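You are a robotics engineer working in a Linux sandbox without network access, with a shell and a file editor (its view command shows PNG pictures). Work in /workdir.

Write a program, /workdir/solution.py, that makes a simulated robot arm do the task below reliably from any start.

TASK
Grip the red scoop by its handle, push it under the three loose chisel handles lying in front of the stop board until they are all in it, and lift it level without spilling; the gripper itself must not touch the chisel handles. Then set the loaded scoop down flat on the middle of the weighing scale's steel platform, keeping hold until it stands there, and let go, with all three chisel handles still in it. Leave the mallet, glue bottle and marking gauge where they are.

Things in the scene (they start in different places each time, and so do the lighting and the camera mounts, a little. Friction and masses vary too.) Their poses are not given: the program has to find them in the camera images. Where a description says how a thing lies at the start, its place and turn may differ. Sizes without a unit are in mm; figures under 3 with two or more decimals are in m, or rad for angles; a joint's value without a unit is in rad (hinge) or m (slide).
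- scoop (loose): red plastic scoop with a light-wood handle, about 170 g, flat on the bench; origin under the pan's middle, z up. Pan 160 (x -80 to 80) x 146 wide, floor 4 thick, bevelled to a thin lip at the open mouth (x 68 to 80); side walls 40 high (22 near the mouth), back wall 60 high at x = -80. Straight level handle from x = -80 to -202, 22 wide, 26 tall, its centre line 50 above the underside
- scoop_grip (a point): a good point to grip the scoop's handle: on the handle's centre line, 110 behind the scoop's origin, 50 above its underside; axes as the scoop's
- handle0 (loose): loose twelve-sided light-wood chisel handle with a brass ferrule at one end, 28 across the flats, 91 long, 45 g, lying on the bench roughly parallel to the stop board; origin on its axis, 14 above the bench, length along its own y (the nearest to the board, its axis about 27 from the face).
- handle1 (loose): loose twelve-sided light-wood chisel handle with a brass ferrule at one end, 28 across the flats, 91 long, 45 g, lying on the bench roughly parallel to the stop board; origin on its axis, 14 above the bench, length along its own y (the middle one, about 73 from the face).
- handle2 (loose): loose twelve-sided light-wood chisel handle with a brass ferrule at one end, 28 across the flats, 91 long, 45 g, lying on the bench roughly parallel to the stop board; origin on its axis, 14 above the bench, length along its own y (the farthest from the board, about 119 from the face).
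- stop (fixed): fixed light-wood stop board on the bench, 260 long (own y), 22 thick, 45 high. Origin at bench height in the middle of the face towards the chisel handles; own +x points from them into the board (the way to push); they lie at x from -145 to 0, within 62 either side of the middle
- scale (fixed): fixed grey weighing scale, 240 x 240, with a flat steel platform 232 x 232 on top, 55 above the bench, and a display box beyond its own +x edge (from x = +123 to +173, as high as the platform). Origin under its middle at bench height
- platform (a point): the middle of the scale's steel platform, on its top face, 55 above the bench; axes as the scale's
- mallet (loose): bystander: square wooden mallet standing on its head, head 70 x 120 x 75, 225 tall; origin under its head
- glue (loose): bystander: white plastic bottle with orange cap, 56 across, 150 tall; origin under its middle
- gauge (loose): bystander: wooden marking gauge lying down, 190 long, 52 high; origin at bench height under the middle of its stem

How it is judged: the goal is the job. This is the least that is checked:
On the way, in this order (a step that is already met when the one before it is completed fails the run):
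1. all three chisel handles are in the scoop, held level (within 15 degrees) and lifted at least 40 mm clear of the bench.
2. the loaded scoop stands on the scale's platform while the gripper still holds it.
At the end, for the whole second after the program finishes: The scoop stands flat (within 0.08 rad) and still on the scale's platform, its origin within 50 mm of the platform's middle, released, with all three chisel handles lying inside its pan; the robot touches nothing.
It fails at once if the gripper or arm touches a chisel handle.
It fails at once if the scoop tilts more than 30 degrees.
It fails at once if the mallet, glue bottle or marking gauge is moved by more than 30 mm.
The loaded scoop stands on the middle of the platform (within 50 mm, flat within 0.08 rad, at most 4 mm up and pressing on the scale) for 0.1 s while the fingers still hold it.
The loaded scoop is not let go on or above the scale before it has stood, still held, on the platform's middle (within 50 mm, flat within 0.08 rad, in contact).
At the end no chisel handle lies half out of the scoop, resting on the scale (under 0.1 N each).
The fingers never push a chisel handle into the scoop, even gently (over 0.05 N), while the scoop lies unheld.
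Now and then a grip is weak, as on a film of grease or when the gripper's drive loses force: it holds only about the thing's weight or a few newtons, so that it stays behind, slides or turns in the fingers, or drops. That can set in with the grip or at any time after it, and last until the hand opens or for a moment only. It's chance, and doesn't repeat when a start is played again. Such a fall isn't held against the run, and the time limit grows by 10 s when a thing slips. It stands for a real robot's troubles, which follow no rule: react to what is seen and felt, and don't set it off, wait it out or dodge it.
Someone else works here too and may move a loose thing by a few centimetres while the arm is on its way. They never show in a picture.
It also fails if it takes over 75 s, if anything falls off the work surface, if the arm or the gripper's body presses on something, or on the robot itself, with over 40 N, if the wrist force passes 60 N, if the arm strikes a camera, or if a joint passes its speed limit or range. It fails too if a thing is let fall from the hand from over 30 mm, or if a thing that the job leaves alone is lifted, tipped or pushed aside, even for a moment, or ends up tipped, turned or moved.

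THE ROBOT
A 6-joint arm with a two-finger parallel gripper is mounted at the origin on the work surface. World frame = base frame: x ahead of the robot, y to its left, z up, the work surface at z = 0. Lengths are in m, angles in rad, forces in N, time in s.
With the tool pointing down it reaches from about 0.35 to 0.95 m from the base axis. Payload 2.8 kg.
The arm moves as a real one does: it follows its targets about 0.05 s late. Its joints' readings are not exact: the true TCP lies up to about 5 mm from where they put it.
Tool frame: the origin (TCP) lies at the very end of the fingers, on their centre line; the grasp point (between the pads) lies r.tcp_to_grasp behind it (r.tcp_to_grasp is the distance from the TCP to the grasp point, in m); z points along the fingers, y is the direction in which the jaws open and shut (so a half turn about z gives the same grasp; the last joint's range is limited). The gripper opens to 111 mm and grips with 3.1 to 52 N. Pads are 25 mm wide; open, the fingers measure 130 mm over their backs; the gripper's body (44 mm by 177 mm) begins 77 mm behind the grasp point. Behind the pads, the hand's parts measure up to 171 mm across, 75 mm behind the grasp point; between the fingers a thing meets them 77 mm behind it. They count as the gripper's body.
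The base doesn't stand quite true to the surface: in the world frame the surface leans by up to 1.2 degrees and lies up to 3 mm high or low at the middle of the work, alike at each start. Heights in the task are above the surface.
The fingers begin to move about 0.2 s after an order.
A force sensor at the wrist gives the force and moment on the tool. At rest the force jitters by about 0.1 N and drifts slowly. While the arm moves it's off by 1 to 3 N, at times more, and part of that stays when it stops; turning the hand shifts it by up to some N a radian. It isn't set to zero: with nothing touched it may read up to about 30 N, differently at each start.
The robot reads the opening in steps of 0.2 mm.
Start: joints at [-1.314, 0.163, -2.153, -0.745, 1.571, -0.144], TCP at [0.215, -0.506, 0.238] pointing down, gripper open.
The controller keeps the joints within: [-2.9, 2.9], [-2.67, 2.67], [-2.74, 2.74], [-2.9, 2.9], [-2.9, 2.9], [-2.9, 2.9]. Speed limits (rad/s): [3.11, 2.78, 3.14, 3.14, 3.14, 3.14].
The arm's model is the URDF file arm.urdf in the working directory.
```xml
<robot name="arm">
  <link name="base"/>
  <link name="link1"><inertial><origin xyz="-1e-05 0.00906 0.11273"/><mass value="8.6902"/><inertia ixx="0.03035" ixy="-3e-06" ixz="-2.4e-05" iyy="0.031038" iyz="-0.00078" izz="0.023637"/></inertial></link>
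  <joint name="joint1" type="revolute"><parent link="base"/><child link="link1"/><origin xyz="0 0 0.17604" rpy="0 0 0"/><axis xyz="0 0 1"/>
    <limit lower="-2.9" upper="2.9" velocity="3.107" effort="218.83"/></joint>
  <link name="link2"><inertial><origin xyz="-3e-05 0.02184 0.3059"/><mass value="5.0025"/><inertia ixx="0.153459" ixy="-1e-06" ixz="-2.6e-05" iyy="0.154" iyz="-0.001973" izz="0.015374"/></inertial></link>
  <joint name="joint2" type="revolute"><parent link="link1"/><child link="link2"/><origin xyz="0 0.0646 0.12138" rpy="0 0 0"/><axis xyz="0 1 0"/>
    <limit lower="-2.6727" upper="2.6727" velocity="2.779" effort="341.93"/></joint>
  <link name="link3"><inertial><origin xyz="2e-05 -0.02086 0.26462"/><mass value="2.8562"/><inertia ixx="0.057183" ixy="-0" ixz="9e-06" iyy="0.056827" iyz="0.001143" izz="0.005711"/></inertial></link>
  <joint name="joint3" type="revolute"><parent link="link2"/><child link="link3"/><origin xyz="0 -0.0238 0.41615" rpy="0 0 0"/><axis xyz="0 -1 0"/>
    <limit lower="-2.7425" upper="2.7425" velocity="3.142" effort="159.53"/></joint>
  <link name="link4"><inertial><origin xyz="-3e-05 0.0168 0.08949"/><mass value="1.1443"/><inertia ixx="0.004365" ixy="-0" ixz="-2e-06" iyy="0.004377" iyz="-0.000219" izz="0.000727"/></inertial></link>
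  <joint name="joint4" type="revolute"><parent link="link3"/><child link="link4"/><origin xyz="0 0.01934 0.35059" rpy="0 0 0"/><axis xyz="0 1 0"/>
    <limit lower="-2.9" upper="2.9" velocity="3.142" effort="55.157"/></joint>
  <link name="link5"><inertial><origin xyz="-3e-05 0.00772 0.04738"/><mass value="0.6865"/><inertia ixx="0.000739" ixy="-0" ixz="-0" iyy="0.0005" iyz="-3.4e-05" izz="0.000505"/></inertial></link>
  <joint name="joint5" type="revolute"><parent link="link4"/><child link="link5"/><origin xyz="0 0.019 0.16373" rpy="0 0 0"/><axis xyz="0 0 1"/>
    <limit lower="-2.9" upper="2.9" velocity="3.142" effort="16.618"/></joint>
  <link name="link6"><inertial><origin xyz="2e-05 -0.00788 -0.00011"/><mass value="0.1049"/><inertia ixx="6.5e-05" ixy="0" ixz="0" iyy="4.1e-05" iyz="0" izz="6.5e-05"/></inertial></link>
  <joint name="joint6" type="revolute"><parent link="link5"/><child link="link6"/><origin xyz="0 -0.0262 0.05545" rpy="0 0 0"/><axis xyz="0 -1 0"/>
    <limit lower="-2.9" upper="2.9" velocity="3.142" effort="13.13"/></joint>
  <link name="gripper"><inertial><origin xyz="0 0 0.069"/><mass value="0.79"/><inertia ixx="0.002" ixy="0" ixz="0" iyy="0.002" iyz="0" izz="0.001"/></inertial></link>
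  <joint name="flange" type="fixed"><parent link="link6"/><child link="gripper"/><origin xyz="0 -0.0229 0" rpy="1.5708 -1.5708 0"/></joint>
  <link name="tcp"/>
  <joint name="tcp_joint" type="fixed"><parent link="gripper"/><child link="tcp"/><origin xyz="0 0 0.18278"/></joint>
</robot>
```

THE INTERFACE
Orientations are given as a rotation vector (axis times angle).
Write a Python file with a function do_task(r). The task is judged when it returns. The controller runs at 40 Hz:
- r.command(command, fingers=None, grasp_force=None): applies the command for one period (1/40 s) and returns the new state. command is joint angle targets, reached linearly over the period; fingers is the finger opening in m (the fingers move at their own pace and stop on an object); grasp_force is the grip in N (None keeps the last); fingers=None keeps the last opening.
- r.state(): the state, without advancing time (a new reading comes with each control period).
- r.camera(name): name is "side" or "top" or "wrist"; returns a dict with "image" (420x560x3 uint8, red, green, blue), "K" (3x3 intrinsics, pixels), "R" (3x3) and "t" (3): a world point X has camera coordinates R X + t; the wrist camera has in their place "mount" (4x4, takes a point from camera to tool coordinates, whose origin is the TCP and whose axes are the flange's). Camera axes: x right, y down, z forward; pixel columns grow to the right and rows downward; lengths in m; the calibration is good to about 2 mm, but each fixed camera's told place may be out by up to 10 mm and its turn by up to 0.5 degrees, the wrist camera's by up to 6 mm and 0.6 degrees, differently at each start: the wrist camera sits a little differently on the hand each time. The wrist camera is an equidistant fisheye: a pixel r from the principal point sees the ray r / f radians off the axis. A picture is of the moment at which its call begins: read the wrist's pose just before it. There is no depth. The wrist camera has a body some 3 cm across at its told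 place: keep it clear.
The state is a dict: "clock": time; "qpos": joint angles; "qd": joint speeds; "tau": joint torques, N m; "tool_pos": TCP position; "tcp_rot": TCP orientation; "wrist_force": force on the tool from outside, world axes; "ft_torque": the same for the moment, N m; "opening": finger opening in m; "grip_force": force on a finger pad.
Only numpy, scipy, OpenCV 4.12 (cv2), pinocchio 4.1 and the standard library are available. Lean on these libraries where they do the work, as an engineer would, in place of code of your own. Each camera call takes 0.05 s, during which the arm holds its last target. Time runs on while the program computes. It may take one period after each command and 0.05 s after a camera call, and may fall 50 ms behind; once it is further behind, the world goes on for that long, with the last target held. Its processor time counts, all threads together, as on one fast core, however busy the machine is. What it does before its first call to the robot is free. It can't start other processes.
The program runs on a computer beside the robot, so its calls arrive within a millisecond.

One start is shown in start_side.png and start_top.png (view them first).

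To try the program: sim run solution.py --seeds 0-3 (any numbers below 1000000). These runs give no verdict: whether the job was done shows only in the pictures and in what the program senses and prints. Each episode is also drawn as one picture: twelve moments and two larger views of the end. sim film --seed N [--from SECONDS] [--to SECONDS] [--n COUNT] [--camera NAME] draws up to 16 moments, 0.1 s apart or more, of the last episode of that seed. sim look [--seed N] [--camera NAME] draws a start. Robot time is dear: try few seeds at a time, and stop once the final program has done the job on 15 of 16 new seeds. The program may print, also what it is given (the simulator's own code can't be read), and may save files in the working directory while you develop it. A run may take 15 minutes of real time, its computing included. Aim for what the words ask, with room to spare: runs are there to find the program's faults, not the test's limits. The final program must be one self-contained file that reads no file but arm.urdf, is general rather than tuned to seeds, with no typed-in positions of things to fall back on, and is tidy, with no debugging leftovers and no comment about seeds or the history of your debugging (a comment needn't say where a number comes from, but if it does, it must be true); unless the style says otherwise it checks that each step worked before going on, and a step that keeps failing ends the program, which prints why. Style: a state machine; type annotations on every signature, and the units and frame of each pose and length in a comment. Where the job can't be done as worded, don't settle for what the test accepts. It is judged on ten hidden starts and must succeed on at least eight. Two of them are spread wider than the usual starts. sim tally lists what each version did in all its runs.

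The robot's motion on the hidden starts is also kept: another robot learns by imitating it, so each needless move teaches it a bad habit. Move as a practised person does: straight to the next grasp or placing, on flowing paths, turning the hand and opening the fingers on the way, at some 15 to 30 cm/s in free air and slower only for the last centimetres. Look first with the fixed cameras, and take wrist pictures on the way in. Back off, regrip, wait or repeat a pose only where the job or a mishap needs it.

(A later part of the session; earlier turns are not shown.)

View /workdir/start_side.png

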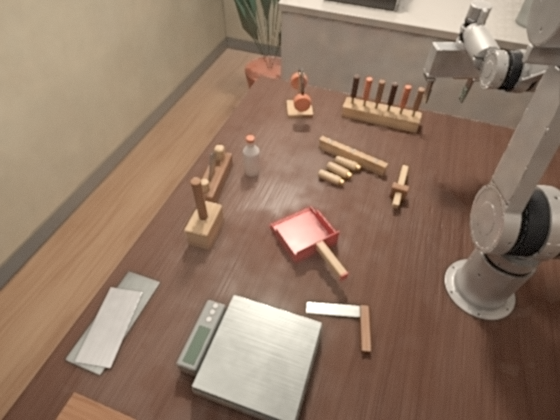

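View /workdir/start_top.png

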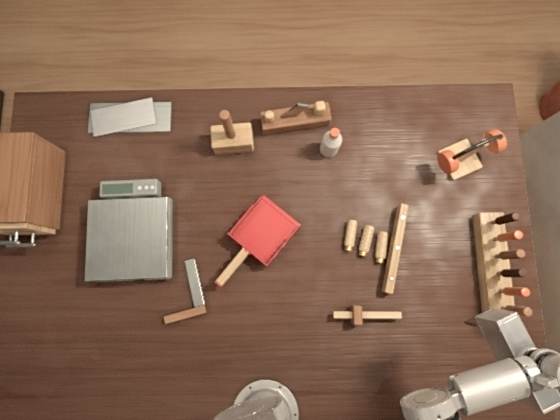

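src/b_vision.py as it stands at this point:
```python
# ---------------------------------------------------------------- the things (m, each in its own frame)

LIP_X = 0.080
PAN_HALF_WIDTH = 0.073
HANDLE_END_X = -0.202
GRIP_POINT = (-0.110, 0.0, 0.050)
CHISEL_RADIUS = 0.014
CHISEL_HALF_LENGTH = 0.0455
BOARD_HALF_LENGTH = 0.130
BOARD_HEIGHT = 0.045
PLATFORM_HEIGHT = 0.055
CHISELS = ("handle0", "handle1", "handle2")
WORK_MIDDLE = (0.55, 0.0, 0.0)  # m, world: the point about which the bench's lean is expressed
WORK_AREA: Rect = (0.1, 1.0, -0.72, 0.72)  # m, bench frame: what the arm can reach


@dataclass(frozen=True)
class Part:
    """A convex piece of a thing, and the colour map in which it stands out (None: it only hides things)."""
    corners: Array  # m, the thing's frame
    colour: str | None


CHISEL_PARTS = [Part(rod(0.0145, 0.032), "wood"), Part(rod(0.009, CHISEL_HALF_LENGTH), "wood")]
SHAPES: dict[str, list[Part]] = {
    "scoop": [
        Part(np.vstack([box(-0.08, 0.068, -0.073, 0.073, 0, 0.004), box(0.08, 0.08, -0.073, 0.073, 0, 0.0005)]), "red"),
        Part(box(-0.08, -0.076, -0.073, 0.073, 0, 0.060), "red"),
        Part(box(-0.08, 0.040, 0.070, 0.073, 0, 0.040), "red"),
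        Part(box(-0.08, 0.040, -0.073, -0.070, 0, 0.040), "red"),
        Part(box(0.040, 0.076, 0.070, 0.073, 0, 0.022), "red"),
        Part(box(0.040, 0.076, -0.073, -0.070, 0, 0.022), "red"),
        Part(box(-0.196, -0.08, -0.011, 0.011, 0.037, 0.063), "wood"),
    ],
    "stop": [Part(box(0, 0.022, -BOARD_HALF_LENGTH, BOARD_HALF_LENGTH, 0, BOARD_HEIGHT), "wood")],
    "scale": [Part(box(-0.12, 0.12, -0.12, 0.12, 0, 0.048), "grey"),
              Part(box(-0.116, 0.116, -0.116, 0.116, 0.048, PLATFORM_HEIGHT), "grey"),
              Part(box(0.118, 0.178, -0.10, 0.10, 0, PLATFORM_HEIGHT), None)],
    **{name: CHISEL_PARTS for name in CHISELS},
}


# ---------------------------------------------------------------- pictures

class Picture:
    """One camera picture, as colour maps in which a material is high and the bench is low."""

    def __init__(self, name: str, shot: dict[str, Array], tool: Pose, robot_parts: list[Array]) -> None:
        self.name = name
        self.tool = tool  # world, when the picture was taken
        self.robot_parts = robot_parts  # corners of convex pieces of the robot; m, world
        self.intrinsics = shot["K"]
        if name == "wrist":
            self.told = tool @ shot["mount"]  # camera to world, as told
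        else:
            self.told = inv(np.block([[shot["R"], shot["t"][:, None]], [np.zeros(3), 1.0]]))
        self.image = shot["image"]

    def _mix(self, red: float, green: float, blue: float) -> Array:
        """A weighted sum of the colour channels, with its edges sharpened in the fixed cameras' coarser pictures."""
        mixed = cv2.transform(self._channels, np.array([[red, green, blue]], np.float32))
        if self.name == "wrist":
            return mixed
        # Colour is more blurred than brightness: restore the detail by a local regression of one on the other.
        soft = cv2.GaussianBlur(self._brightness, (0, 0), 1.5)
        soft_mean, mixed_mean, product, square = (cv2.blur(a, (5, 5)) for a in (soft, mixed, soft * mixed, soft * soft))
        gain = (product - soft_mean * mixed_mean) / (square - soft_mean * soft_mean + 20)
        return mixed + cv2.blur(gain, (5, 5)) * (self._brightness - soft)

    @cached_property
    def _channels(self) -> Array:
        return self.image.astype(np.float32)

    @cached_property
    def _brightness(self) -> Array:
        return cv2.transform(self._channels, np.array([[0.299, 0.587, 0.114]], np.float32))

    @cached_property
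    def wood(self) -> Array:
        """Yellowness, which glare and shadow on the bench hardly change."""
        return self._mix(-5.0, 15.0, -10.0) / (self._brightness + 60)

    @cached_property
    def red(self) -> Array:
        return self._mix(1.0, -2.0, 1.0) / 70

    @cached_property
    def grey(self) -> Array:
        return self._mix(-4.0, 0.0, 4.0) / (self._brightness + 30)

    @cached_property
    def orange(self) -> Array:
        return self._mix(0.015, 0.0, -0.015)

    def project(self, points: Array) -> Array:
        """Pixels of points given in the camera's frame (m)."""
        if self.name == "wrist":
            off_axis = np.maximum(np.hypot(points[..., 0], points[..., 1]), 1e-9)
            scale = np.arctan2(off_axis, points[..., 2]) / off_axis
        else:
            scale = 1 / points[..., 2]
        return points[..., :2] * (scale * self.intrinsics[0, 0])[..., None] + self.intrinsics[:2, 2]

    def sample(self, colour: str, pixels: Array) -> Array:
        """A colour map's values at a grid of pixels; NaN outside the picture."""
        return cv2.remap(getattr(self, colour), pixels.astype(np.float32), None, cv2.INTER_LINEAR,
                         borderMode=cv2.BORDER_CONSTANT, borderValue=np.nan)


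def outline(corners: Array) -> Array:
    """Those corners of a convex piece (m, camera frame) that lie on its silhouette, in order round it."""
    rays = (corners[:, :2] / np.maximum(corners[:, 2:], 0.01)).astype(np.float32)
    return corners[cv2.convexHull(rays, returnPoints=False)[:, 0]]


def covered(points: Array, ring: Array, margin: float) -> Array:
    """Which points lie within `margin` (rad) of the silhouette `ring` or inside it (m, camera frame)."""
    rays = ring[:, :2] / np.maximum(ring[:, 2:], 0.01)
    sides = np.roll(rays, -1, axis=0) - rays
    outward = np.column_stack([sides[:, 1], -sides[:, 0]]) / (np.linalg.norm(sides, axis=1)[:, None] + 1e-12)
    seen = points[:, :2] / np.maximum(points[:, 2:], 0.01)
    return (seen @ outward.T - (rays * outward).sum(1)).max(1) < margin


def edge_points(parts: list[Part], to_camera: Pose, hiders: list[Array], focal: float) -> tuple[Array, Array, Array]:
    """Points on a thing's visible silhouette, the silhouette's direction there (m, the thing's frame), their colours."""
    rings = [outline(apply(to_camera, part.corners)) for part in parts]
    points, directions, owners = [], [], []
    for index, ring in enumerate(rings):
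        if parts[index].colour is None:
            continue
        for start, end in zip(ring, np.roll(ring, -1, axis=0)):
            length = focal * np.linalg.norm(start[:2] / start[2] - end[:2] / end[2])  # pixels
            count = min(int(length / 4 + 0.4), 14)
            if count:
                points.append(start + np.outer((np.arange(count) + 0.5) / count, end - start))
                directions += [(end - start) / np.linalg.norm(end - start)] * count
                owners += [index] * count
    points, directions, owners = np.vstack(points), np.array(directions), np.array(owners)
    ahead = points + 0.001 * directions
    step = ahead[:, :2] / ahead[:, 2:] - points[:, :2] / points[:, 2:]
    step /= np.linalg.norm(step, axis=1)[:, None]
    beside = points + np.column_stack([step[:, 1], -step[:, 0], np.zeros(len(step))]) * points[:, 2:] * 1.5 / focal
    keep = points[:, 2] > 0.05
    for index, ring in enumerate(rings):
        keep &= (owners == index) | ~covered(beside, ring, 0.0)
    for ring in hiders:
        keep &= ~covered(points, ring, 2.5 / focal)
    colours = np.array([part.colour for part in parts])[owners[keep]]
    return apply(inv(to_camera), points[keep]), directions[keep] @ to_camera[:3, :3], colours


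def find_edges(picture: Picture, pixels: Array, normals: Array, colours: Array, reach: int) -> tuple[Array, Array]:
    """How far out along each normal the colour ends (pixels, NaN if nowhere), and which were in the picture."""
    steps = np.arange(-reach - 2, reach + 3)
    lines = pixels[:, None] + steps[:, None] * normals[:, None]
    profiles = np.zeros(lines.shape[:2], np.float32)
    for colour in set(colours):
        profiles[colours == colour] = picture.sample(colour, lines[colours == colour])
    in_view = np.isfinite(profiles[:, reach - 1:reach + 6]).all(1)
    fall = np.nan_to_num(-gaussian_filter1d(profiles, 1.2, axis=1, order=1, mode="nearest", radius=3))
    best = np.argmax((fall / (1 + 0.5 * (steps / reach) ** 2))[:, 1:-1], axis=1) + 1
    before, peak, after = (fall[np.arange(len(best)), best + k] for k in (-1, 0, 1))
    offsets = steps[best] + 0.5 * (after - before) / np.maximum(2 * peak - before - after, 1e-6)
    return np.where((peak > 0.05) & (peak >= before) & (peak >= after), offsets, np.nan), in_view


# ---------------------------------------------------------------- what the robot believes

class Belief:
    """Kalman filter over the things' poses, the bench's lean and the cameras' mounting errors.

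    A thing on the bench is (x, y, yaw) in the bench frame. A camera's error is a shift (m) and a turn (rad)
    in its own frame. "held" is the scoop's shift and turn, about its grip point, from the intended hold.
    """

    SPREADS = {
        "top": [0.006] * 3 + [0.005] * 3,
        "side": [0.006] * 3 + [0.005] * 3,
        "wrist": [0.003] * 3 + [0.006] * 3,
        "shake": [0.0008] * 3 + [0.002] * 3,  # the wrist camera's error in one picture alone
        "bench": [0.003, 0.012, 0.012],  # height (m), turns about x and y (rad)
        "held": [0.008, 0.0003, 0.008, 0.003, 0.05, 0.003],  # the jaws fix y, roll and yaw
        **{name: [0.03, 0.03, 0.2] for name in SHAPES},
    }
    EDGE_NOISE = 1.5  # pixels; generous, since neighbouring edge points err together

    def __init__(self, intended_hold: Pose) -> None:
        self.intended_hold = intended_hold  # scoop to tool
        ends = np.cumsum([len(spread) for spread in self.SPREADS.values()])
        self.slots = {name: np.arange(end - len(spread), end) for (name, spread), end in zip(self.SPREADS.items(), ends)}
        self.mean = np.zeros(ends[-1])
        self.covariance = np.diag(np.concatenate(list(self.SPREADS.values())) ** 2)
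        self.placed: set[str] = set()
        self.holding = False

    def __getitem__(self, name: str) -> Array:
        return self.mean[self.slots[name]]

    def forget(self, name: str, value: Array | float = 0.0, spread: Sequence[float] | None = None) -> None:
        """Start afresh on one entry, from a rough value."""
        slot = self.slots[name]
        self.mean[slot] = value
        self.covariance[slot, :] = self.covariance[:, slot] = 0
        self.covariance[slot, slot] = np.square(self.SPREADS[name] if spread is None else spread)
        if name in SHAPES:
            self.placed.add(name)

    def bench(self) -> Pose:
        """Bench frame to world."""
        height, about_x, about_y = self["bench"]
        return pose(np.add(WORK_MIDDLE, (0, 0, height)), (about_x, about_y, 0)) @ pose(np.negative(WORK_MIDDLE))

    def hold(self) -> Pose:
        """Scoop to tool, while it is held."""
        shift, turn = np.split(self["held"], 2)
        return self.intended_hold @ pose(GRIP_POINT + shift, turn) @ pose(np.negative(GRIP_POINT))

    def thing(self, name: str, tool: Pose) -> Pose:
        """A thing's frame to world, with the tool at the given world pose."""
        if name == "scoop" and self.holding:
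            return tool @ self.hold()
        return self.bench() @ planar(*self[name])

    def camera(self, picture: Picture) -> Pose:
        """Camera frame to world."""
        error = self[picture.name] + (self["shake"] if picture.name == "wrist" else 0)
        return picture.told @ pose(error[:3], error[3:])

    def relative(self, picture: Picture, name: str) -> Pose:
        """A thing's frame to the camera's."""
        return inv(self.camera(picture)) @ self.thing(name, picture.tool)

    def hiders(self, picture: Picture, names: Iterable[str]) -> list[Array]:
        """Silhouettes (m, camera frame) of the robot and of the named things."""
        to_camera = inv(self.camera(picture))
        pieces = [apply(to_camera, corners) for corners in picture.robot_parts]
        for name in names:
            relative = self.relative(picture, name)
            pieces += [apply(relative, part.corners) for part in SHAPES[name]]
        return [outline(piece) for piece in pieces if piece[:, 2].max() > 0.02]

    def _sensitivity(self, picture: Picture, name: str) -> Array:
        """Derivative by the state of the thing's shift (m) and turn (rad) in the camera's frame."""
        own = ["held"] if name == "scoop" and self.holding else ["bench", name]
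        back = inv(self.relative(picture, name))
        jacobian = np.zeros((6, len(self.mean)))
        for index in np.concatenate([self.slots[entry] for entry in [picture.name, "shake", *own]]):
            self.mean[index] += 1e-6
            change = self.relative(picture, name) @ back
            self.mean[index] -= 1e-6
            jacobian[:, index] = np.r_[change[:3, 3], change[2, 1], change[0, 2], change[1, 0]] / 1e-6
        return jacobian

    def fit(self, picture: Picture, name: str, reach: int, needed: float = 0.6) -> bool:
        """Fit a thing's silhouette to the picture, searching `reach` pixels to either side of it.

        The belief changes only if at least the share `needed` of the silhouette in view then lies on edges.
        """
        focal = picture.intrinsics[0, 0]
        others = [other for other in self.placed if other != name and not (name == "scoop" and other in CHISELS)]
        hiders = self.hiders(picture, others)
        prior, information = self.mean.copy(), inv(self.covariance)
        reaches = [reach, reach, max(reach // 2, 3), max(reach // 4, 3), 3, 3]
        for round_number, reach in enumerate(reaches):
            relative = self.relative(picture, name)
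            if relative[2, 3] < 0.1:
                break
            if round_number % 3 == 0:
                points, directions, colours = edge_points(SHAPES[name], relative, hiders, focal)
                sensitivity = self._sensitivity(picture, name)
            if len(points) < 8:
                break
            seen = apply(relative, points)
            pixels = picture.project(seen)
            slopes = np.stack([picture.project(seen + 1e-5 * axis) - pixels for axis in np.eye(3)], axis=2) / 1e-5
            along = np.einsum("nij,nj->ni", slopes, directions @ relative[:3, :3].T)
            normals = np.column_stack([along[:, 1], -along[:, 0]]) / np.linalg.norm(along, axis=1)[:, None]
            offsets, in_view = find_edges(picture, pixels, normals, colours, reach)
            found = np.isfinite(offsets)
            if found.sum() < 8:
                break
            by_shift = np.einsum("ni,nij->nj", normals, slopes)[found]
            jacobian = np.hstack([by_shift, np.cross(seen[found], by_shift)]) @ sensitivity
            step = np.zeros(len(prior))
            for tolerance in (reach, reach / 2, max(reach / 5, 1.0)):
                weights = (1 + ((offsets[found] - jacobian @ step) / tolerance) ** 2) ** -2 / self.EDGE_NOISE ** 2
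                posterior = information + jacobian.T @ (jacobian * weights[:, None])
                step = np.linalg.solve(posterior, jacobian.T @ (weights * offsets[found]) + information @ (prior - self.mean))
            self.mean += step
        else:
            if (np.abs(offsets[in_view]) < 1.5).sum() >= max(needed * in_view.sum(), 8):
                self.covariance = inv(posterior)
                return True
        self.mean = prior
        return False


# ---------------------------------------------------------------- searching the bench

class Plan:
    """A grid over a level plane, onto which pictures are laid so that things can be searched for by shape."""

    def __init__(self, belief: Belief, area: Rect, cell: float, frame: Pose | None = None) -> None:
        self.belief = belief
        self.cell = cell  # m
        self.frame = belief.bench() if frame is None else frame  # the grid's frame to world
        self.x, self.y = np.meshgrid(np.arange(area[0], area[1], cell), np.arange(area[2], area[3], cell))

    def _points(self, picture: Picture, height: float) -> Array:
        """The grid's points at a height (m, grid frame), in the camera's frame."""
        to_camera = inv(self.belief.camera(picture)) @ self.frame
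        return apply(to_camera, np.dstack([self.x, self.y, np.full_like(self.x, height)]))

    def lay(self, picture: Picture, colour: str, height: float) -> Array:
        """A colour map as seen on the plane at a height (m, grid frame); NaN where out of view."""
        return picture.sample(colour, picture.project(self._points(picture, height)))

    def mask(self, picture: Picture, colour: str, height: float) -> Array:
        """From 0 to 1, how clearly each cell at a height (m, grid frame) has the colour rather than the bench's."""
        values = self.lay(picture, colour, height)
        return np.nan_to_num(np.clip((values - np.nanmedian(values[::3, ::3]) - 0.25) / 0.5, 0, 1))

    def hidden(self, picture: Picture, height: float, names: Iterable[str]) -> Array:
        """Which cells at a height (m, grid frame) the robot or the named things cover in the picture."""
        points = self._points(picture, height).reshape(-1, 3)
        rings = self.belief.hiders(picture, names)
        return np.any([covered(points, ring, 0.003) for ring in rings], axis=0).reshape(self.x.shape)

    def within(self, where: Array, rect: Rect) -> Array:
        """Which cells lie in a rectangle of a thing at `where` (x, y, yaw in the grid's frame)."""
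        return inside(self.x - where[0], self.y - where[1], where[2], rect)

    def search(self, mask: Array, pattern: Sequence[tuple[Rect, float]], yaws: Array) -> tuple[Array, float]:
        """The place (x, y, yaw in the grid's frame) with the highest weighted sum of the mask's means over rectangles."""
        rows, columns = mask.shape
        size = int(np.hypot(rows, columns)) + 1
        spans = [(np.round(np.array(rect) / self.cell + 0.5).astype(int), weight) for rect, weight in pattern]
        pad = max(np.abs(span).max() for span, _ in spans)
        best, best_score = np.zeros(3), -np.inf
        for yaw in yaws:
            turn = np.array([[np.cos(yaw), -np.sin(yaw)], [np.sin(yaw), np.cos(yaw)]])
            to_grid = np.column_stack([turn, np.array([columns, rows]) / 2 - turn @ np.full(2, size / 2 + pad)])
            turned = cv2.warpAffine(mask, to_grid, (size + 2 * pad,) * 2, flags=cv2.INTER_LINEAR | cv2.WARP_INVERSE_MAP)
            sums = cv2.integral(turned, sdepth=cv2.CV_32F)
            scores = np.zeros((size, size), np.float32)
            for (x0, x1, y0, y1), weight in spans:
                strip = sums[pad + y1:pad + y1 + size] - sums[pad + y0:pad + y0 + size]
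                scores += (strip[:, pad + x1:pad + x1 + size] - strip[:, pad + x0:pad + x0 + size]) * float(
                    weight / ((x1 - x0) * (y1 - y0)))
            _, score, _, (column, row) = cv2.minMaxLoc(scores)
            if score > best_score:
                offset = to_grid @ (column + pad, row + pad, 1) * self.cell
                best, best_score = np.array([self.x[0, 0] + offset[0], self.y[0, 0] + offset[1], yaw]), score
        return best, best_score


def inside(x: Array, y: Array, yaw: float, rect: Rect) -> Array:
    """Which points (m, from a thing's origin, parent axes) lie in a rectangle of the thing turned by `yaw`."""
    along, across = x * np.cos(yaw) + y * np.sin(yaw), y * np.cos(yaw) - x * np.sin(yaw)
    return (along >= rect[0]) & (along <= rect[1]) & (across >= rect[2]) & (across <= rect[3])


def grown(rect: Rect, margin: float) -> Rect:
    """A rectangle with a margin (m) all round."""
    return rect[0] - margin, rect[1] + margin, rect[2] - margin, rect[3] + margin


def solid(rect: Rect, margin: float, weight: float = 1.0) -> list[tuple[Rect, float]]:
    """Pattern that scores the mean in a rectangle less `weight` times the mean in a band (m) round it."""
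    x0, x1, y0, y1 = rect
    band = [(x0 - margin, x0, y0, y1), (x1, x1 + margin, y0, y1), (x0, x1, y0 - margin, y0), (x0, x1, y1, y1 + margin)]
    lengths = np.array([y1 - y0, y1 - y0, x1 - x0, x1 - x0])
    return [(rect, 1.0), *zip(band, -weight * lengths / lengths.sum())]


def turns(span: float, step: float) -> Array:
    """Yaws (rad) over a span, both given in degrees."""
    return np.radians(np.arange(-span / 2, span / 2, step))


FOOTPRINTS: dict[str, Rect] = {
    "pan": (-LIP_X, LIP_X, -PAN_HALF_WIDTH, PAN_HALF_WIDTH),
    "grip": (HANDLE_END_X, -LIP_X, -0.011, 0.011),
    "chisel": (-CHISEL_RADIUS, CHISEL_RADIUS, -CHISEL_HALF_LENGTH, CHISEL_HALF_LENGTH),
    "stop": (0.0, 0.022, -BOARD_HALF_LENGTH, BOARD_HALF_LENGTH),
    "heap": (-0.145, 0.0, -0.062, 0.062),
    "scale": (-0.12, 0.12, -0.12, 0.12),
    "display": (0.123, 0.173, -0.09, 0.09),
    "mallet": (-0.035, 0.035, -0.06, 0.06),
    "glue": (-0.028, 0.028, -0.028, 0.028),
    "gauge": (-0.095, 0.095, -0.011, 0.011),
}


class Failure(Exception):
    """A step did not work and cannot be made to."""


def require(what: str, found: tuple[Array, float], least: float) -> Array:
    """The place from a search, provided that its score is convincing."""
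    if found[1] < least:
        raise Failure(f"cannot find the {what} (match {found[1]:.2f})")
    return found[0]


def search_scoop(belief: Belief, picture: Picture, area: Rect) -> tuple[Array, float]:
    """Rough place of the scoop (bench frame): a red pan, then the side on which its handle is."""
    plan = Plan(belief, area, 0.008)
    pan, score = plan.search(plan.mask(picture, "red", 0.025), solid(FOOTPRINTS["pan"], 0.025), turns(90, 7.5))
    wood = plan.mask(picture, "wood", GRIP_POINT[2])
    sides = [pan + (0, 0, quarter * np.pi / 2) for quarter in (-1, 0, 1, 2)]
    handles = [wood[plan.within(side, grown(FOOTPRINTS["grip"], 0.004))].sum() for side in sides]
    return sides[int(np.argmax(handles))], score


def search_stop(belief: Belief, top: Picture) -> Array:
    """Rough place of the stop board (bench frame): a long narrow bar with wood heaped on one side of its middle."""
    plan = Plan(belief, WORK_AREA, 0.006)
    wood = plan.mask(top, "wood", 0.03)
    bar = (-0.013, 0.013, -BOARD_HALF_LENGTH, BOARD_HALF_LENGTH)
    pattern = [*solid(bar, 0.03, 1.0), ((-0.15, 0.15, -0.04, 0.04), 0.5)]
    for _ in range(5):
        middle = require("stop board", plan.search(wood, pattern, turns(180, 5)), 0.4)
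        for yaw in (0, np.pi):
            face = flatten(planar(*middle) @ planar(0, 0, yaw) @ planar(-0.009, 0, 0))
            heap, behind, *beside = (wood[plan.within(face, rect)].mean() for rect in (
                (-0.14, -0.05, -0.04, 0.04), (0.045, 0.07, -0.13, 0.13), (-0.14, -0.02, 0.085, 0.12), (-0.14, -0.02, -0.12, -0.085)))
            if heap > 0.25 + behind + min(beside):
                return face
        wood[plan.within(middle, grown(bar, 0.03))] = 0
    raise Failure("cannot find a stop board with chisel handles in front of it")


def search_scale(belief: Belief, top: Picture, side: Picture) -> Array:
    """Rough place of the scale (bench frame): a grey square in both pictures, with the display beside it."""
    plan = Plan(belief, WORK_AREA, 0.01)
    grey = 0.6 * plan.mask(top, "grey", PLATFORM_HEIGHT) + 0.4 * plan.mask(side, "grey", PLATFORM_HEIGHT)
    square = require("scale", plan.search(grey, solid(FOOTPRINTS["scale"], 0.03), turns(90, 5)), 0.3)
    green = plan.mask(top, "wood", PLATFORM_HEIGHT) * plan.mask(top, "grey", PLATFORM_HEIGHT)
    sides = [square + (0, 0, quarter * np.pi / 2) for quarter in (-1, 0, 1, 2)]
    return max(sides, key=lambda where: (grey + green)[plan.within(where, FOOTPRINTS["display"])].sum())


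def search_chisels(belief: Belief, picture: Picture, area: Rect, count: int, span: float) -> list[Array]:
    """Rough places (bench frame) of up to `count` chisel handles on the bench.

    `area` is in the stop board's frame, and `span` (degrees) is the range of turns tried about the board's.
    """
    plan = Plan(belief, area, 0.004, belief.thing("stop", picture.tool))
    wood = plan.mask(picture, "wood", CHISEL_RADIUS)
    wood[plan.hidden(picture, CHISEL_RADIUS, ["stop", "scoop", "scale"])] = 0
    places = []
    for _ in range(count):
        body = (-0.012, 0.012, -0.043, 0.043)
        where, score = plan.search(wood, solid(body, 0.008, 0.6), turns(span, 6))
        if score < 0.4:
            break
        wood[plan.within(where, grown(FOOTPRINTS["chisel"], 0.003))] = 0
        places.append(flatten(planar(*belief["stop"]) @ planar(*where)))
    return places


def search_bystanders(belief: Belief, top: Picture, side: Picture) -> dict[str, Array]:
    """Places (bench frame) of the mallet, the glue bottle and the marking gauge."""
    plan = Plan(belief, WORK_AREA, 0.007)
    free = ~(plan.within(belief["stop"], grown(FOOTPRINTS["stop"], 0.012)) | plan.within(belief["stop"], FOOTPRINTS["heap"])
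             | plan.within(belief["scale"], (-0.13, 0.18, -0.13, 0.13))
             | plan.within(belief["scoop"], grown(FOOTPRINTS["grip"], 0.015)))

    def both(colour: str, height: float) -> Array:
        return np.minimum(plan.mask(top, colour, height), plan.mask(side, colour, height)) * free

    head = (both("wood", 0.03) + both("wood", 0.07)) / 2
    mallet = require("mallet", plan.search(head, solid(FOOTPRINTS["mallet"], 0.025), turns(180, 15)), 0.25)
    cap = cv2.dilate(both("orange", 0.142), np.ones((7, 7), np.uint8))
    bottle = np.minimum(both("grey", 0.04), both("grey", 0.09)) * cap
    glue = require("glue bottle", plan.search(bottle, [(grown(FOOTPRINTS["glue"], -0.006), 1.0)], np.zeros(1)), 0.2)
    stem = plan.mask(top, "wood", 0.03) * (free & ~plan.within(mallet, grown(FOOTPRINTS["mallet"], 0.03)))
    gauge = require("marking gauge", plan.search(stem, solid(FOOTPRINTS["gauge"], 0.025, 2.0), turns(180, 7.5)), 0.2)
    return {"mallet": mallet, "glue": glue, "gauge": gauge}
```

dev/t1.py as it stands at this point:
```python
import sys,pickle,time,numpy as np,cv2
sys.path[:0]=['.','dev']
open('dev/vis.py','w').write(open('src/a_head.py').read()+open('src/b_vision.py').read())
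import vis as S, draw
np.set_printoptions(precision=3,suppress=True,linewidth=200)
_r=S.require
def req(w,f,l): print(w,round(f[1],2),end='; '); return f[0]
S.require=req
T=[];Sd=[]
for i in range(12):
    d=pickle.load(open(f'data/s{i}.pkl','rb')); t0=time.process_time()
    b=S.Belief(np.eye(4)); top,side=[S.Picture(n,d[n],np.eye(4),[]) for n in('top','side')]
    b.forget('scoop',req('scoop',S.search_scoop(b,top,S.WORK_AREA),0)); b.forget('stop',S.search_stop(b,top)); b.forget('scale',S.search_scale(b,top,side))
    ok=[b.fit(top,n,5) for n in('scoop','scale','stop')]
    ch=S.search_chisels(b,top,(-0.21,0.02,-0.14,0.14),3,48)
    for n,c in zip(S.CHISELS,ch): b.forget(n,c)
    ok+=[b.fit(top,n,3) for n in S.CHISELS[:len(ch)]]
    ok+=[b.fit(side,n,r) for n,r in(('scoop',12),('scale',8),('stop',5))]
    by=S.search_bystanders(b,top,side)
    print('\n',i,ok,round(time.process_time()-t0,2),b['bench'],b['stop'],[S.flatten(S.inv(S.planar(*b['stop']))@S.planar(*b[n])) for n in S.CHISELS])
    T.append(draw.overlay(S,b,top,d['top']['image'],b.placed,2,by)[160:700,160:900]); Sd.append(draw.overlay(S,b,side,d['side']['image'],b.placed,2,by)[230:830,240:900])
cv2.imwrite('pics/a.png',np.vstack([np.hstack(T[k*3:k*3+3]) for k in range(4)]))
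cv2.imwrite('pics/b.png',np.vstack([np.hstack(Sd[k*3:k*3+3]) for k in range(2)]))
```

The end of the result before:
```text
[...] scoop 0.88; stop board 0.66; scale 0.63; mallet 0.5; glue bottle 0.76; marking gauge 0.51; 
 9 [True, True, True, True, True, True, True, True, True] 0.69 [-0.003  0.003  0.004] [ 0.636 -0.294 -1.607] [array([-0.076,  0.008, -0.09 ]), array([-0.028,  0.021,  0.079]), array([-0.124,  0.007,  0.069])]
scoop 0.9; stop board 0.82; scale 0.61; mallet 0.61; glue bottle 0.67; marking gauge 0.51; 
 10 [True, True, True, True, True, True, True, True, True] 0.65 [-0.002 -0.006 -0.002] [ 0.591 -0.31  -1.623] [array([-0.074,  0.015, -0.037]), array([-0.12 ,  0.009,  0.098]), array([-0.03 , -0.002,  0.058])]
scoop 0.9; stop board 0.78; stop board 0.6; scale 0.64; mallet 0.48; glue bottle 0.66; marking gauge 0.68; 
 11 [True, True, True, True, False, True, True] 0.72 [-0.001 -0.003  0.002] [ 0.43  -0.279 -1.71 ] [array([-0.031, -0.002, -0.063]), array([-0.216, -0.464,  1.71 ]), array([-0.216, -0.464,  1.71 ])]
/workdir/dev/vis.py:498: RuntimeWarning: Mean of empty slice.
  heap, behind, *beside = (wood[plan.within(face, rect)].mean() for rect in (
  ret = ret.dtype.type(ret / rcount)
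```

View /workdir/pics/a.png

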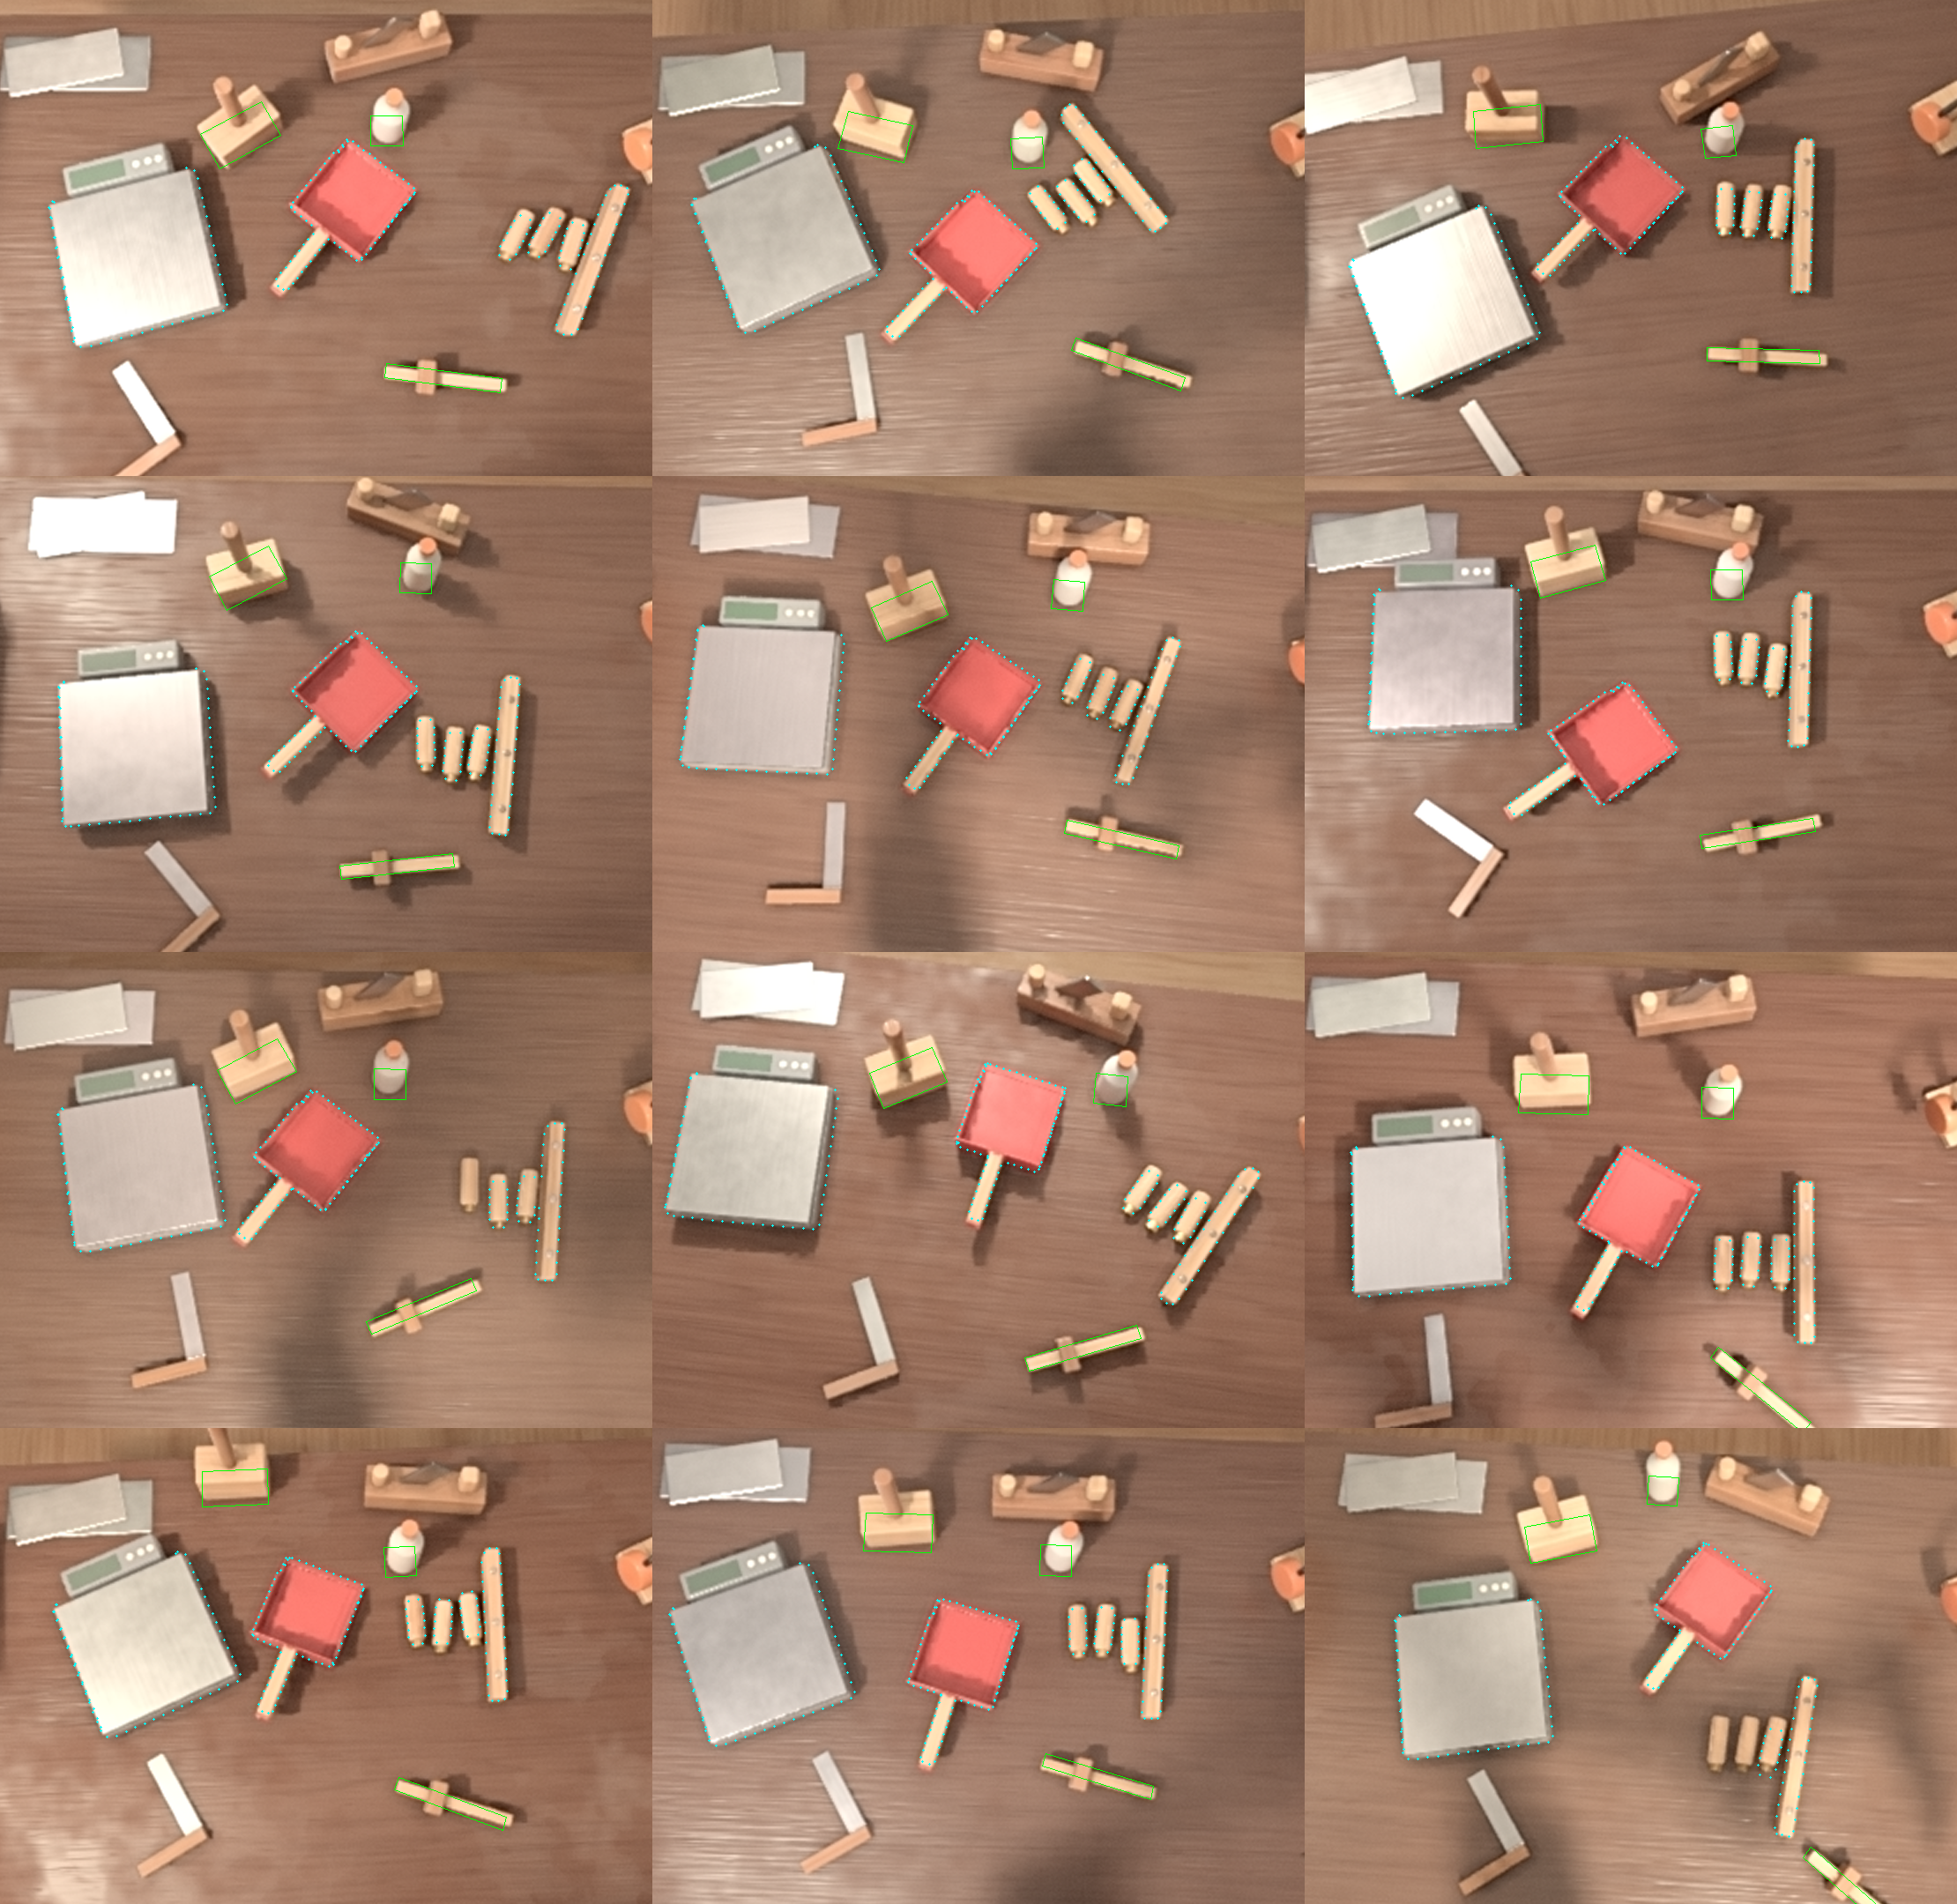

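```bash
cd /workdir; python - <<'E'
p='/workdir/src/b_vision.py'
s=open(p).read()
s=s.replace('''    pattern = [*solid(bar, 0.03, 1.0), ((-0.15, 0.15, -0.04, 0.04), 0.5)]
''','''    flanks = [((x - 0.012, x + 0.012, y - 0.033, y + 0.033), -0.5) for x in (-0.035, 0.035) for y in (-0.1, 0.1)]
    pattern = [*solid(bar, 0.03, 0.3), *flanks, ((-0.15, 0.15, -0.04, 0.04), 0.6)]
''')
s=s.replace("flags=cv2.INTER_LINEAR | cv2.WARP_INVERSE_MAP)","flags=cv2.INTER_LINEAR | cv2.WARP_INVERSE_MAP,\n                                    borderMode=cv2.BORDER_REPLICATE)")
s=s.replace("- 0.25) / 0.5, 0, 1))","- 0.12) / 0.25, 0, 1))")
s=s.replace("(wood[plan.within(face, rect)].mean() for","(plan.share(wood, face, rect) for")
s=s.replace('''    def search(self''','''    def share(self, mask: Array, where: Array, rect: Rect) -> float:
        """A mask's mean over a rectangle of a thing at `where` (x, y, yaw in the grid's frame)."""
        cells = self.within(where, rect)
        return float(mask[cells].sum() / max(cells.sum(), 1))

    def search(self''')
open(p,'w').write(s)
E
cat >> dev/t1.py <<'E'
M=[]
for i in range(12):
    d=pickle.load(open(f'data/s{i}.pkl','rb')); top=S.Picture('top',d['top'],np.eye(4),[]); p=S.Plan(S.Belief(np.eye(4)),S.WORK_AREA,0.004)
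    M.append((np.dstack([p.mask(top,'grey',.03),p.mask(top,'wood',.03),p.mask(top,'red',.03)])*255).astype(np.uint8).transpose(1,0,2)[::-1,::-1])
cv2.imwrite('pics/c.png',np.vstack([np.hstack(M[k*4:k*4+4]) for k in range(3)]))
E
OMP_NUM_THREADS=1 python dev/t1.py
```

View /workdir/pics/c.png

```text
scoop 0.84; stop board 1.16; scale 0.55; mallet 0.67; glue bottle 0.84; marking gauge 0.72; 
 0 [True, True, True, True, False, True, True, True, True] 0.9 [-0.002 -0.001  0.   ] [ 0.528 -0.457 -1.991] [array([-0.118, -0.003, -0.111]), array([-0.029,  0.004, -0.109]), array([-0.074,  0.016, -0.099])]
scoop 0.83; stop board 1.15; scale 0.65; mallet 0.65; glue bottle 0.74; marking gauge 0.65; 
 1 [True, True, True, True, True, False, True, True, True] 0.5 [-0.002 -0.007  0.001] [ 0.669 -0.24  -0.971] [array([-0.121,  0.007,  0.017]), array([-0.074, -0.012,  0.063]), array([-0.036,  0.01 ,  0.001])]
scoop 0.83; stop board 1.19; scale 0.41; mallet 0.59; glue bottle 0.78; marking gauge 0.64; 
 2 [True, True, True, True, True, True, True, True, True] 0.54 [-0.001  0.001 -0.005] [ 0.584 -0.307 -1.753] [array([-0.029, -0.002, -0.094]), array([-0.121, -0.003,  0.025]), array([-0.077, -0.008, -0.159])]
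scoop 0.86; stop board 1.17; scale 0.5; mallet 0.69; glue bottle 0.74; marking gauge 0.64; 
 3 [True, True, True, True, False, False, True, True, True] 0.66 [-0.001 -0.009 -0.001] [ 0.482 -0.289 -1.668] [array([-0.123,  0.011,  0.107]), array([-0.025,  0.006, -0.   ]), array([-0.083, -0.017,  0.104])]
scoop 0.87; stop board 1.11; scale 0.55; mallet 0.76; glue bottle 0.85; marking gauge 0.63; 
 4 [True, True, True, True, True, True, True, True, True] 0.74 [-0.003 -0.008  0.004] [ 0.598 -0.282 -1.859] [array([-0.121,  0.01 , -0.034]), array([-0.072,  0.005, -0.061]), array([-0.027, -0.   , -0.077])]
scoop 0.79; stop board 1.21; scale 0.5; mallet 0.69; glue bottle 0.79; marking gauge 0.6; 
 5 [True, True, True, True, True, True, True, True, True] 0.64 [-0.002 -0.013  0.008] [ 0.631 -0.299 -1.656] [array([-0.12 ,  0.017,  0.066]), array([-0.029,  0.003, -0.015]), array([-0.076,  0.004, -0.133])]
scoop 0.83; stop board 1.06; scale 0.62; mallet 0.73; glue bottle 0.77; marking gauge 0.73; 
 6 [True, True, True, True, True, True, False, True, True] 0.58 [-0.001 -0.008 -0.002] [ 0.556 -0.386 -1.67 ] [array([-0.124,  0.014,  0.056]), array([-0.074, -0.005,  0.106]), array([-0.025,  0.01 , -0.054])]
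scoop 0.86; stop board 1.18; scale 0.56; mallet 0.79; glue bottle 0.86; marking gauge 0.74; 
 7 [True, True, True, True, True, True, True, True, True] 0.88 [-0.001 -0.01  -0.   ] [ 0.534 -0.378 -2.08 ] [array([-0.122,  0.006,  0.043]), array([-0.072,  0.007, -0.044]), array([-0.029,  0.016,  0.089])]
scoop 0.88; stop board 1.19; scale 0.55; mallet 0.64; glue bottle 0.86; marking gauge 0.64; 
 8 [True, True, True, True, True, True, True, True, True] 0.87 [ 0.    -0.008  0.004] [ 0.447 -0.317 -1.582] [array([-0.122, -0.014, -0.11 ]), array([-0.026,  0.007,  0.008]), array([-0.075,  0.006, -0.11 ])]
scoop 0.84; stop board 1.16; scale 0.54; mallet 0.56; glue bottle 0.82; marking gauge 0.61; 
 9 [True, True, True, True, True, True, True, True, True] 0.59 [-0.003  0.004  0.004] [ 0.636 -0.294 -1.606] [array([-0.078, -0.006, -0.184]), array([-0.125,  0.021,  0.   ]), array([-0.027,  0.008,  0.124])]
scoop 0.82; stop board 1.14; scale 0.44; mallet 0.64; glue bottle 0.79; marking gauge 0.63; 
 10 [True, True, True, True, True, True, True, False, True] 0.9 [-0.001 -0.003  0.001] [ 0.592 -0.306 -1.626] [array([-0.12 ,  0.002,  0.135]), array([-0.075,  0.005,  0.009]), array([-0.029, -0.013,  0.062])]
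scoop 0.84; stop board 1.05; scale 0.53; mallet 0.65; glue bottle 0.9; marking gauge 0.69; 
 11 [True, True, True, True, True, True, False, True, True] 0.85 [-0.001 -0.003  0.002] [ 0.431 -0.278 -1.708] [array([-0.119, -0.01 ,  0.084]), array([-0.073, -0.001, -0.037]), array([-0.032, -0.005, -0.151])]
```

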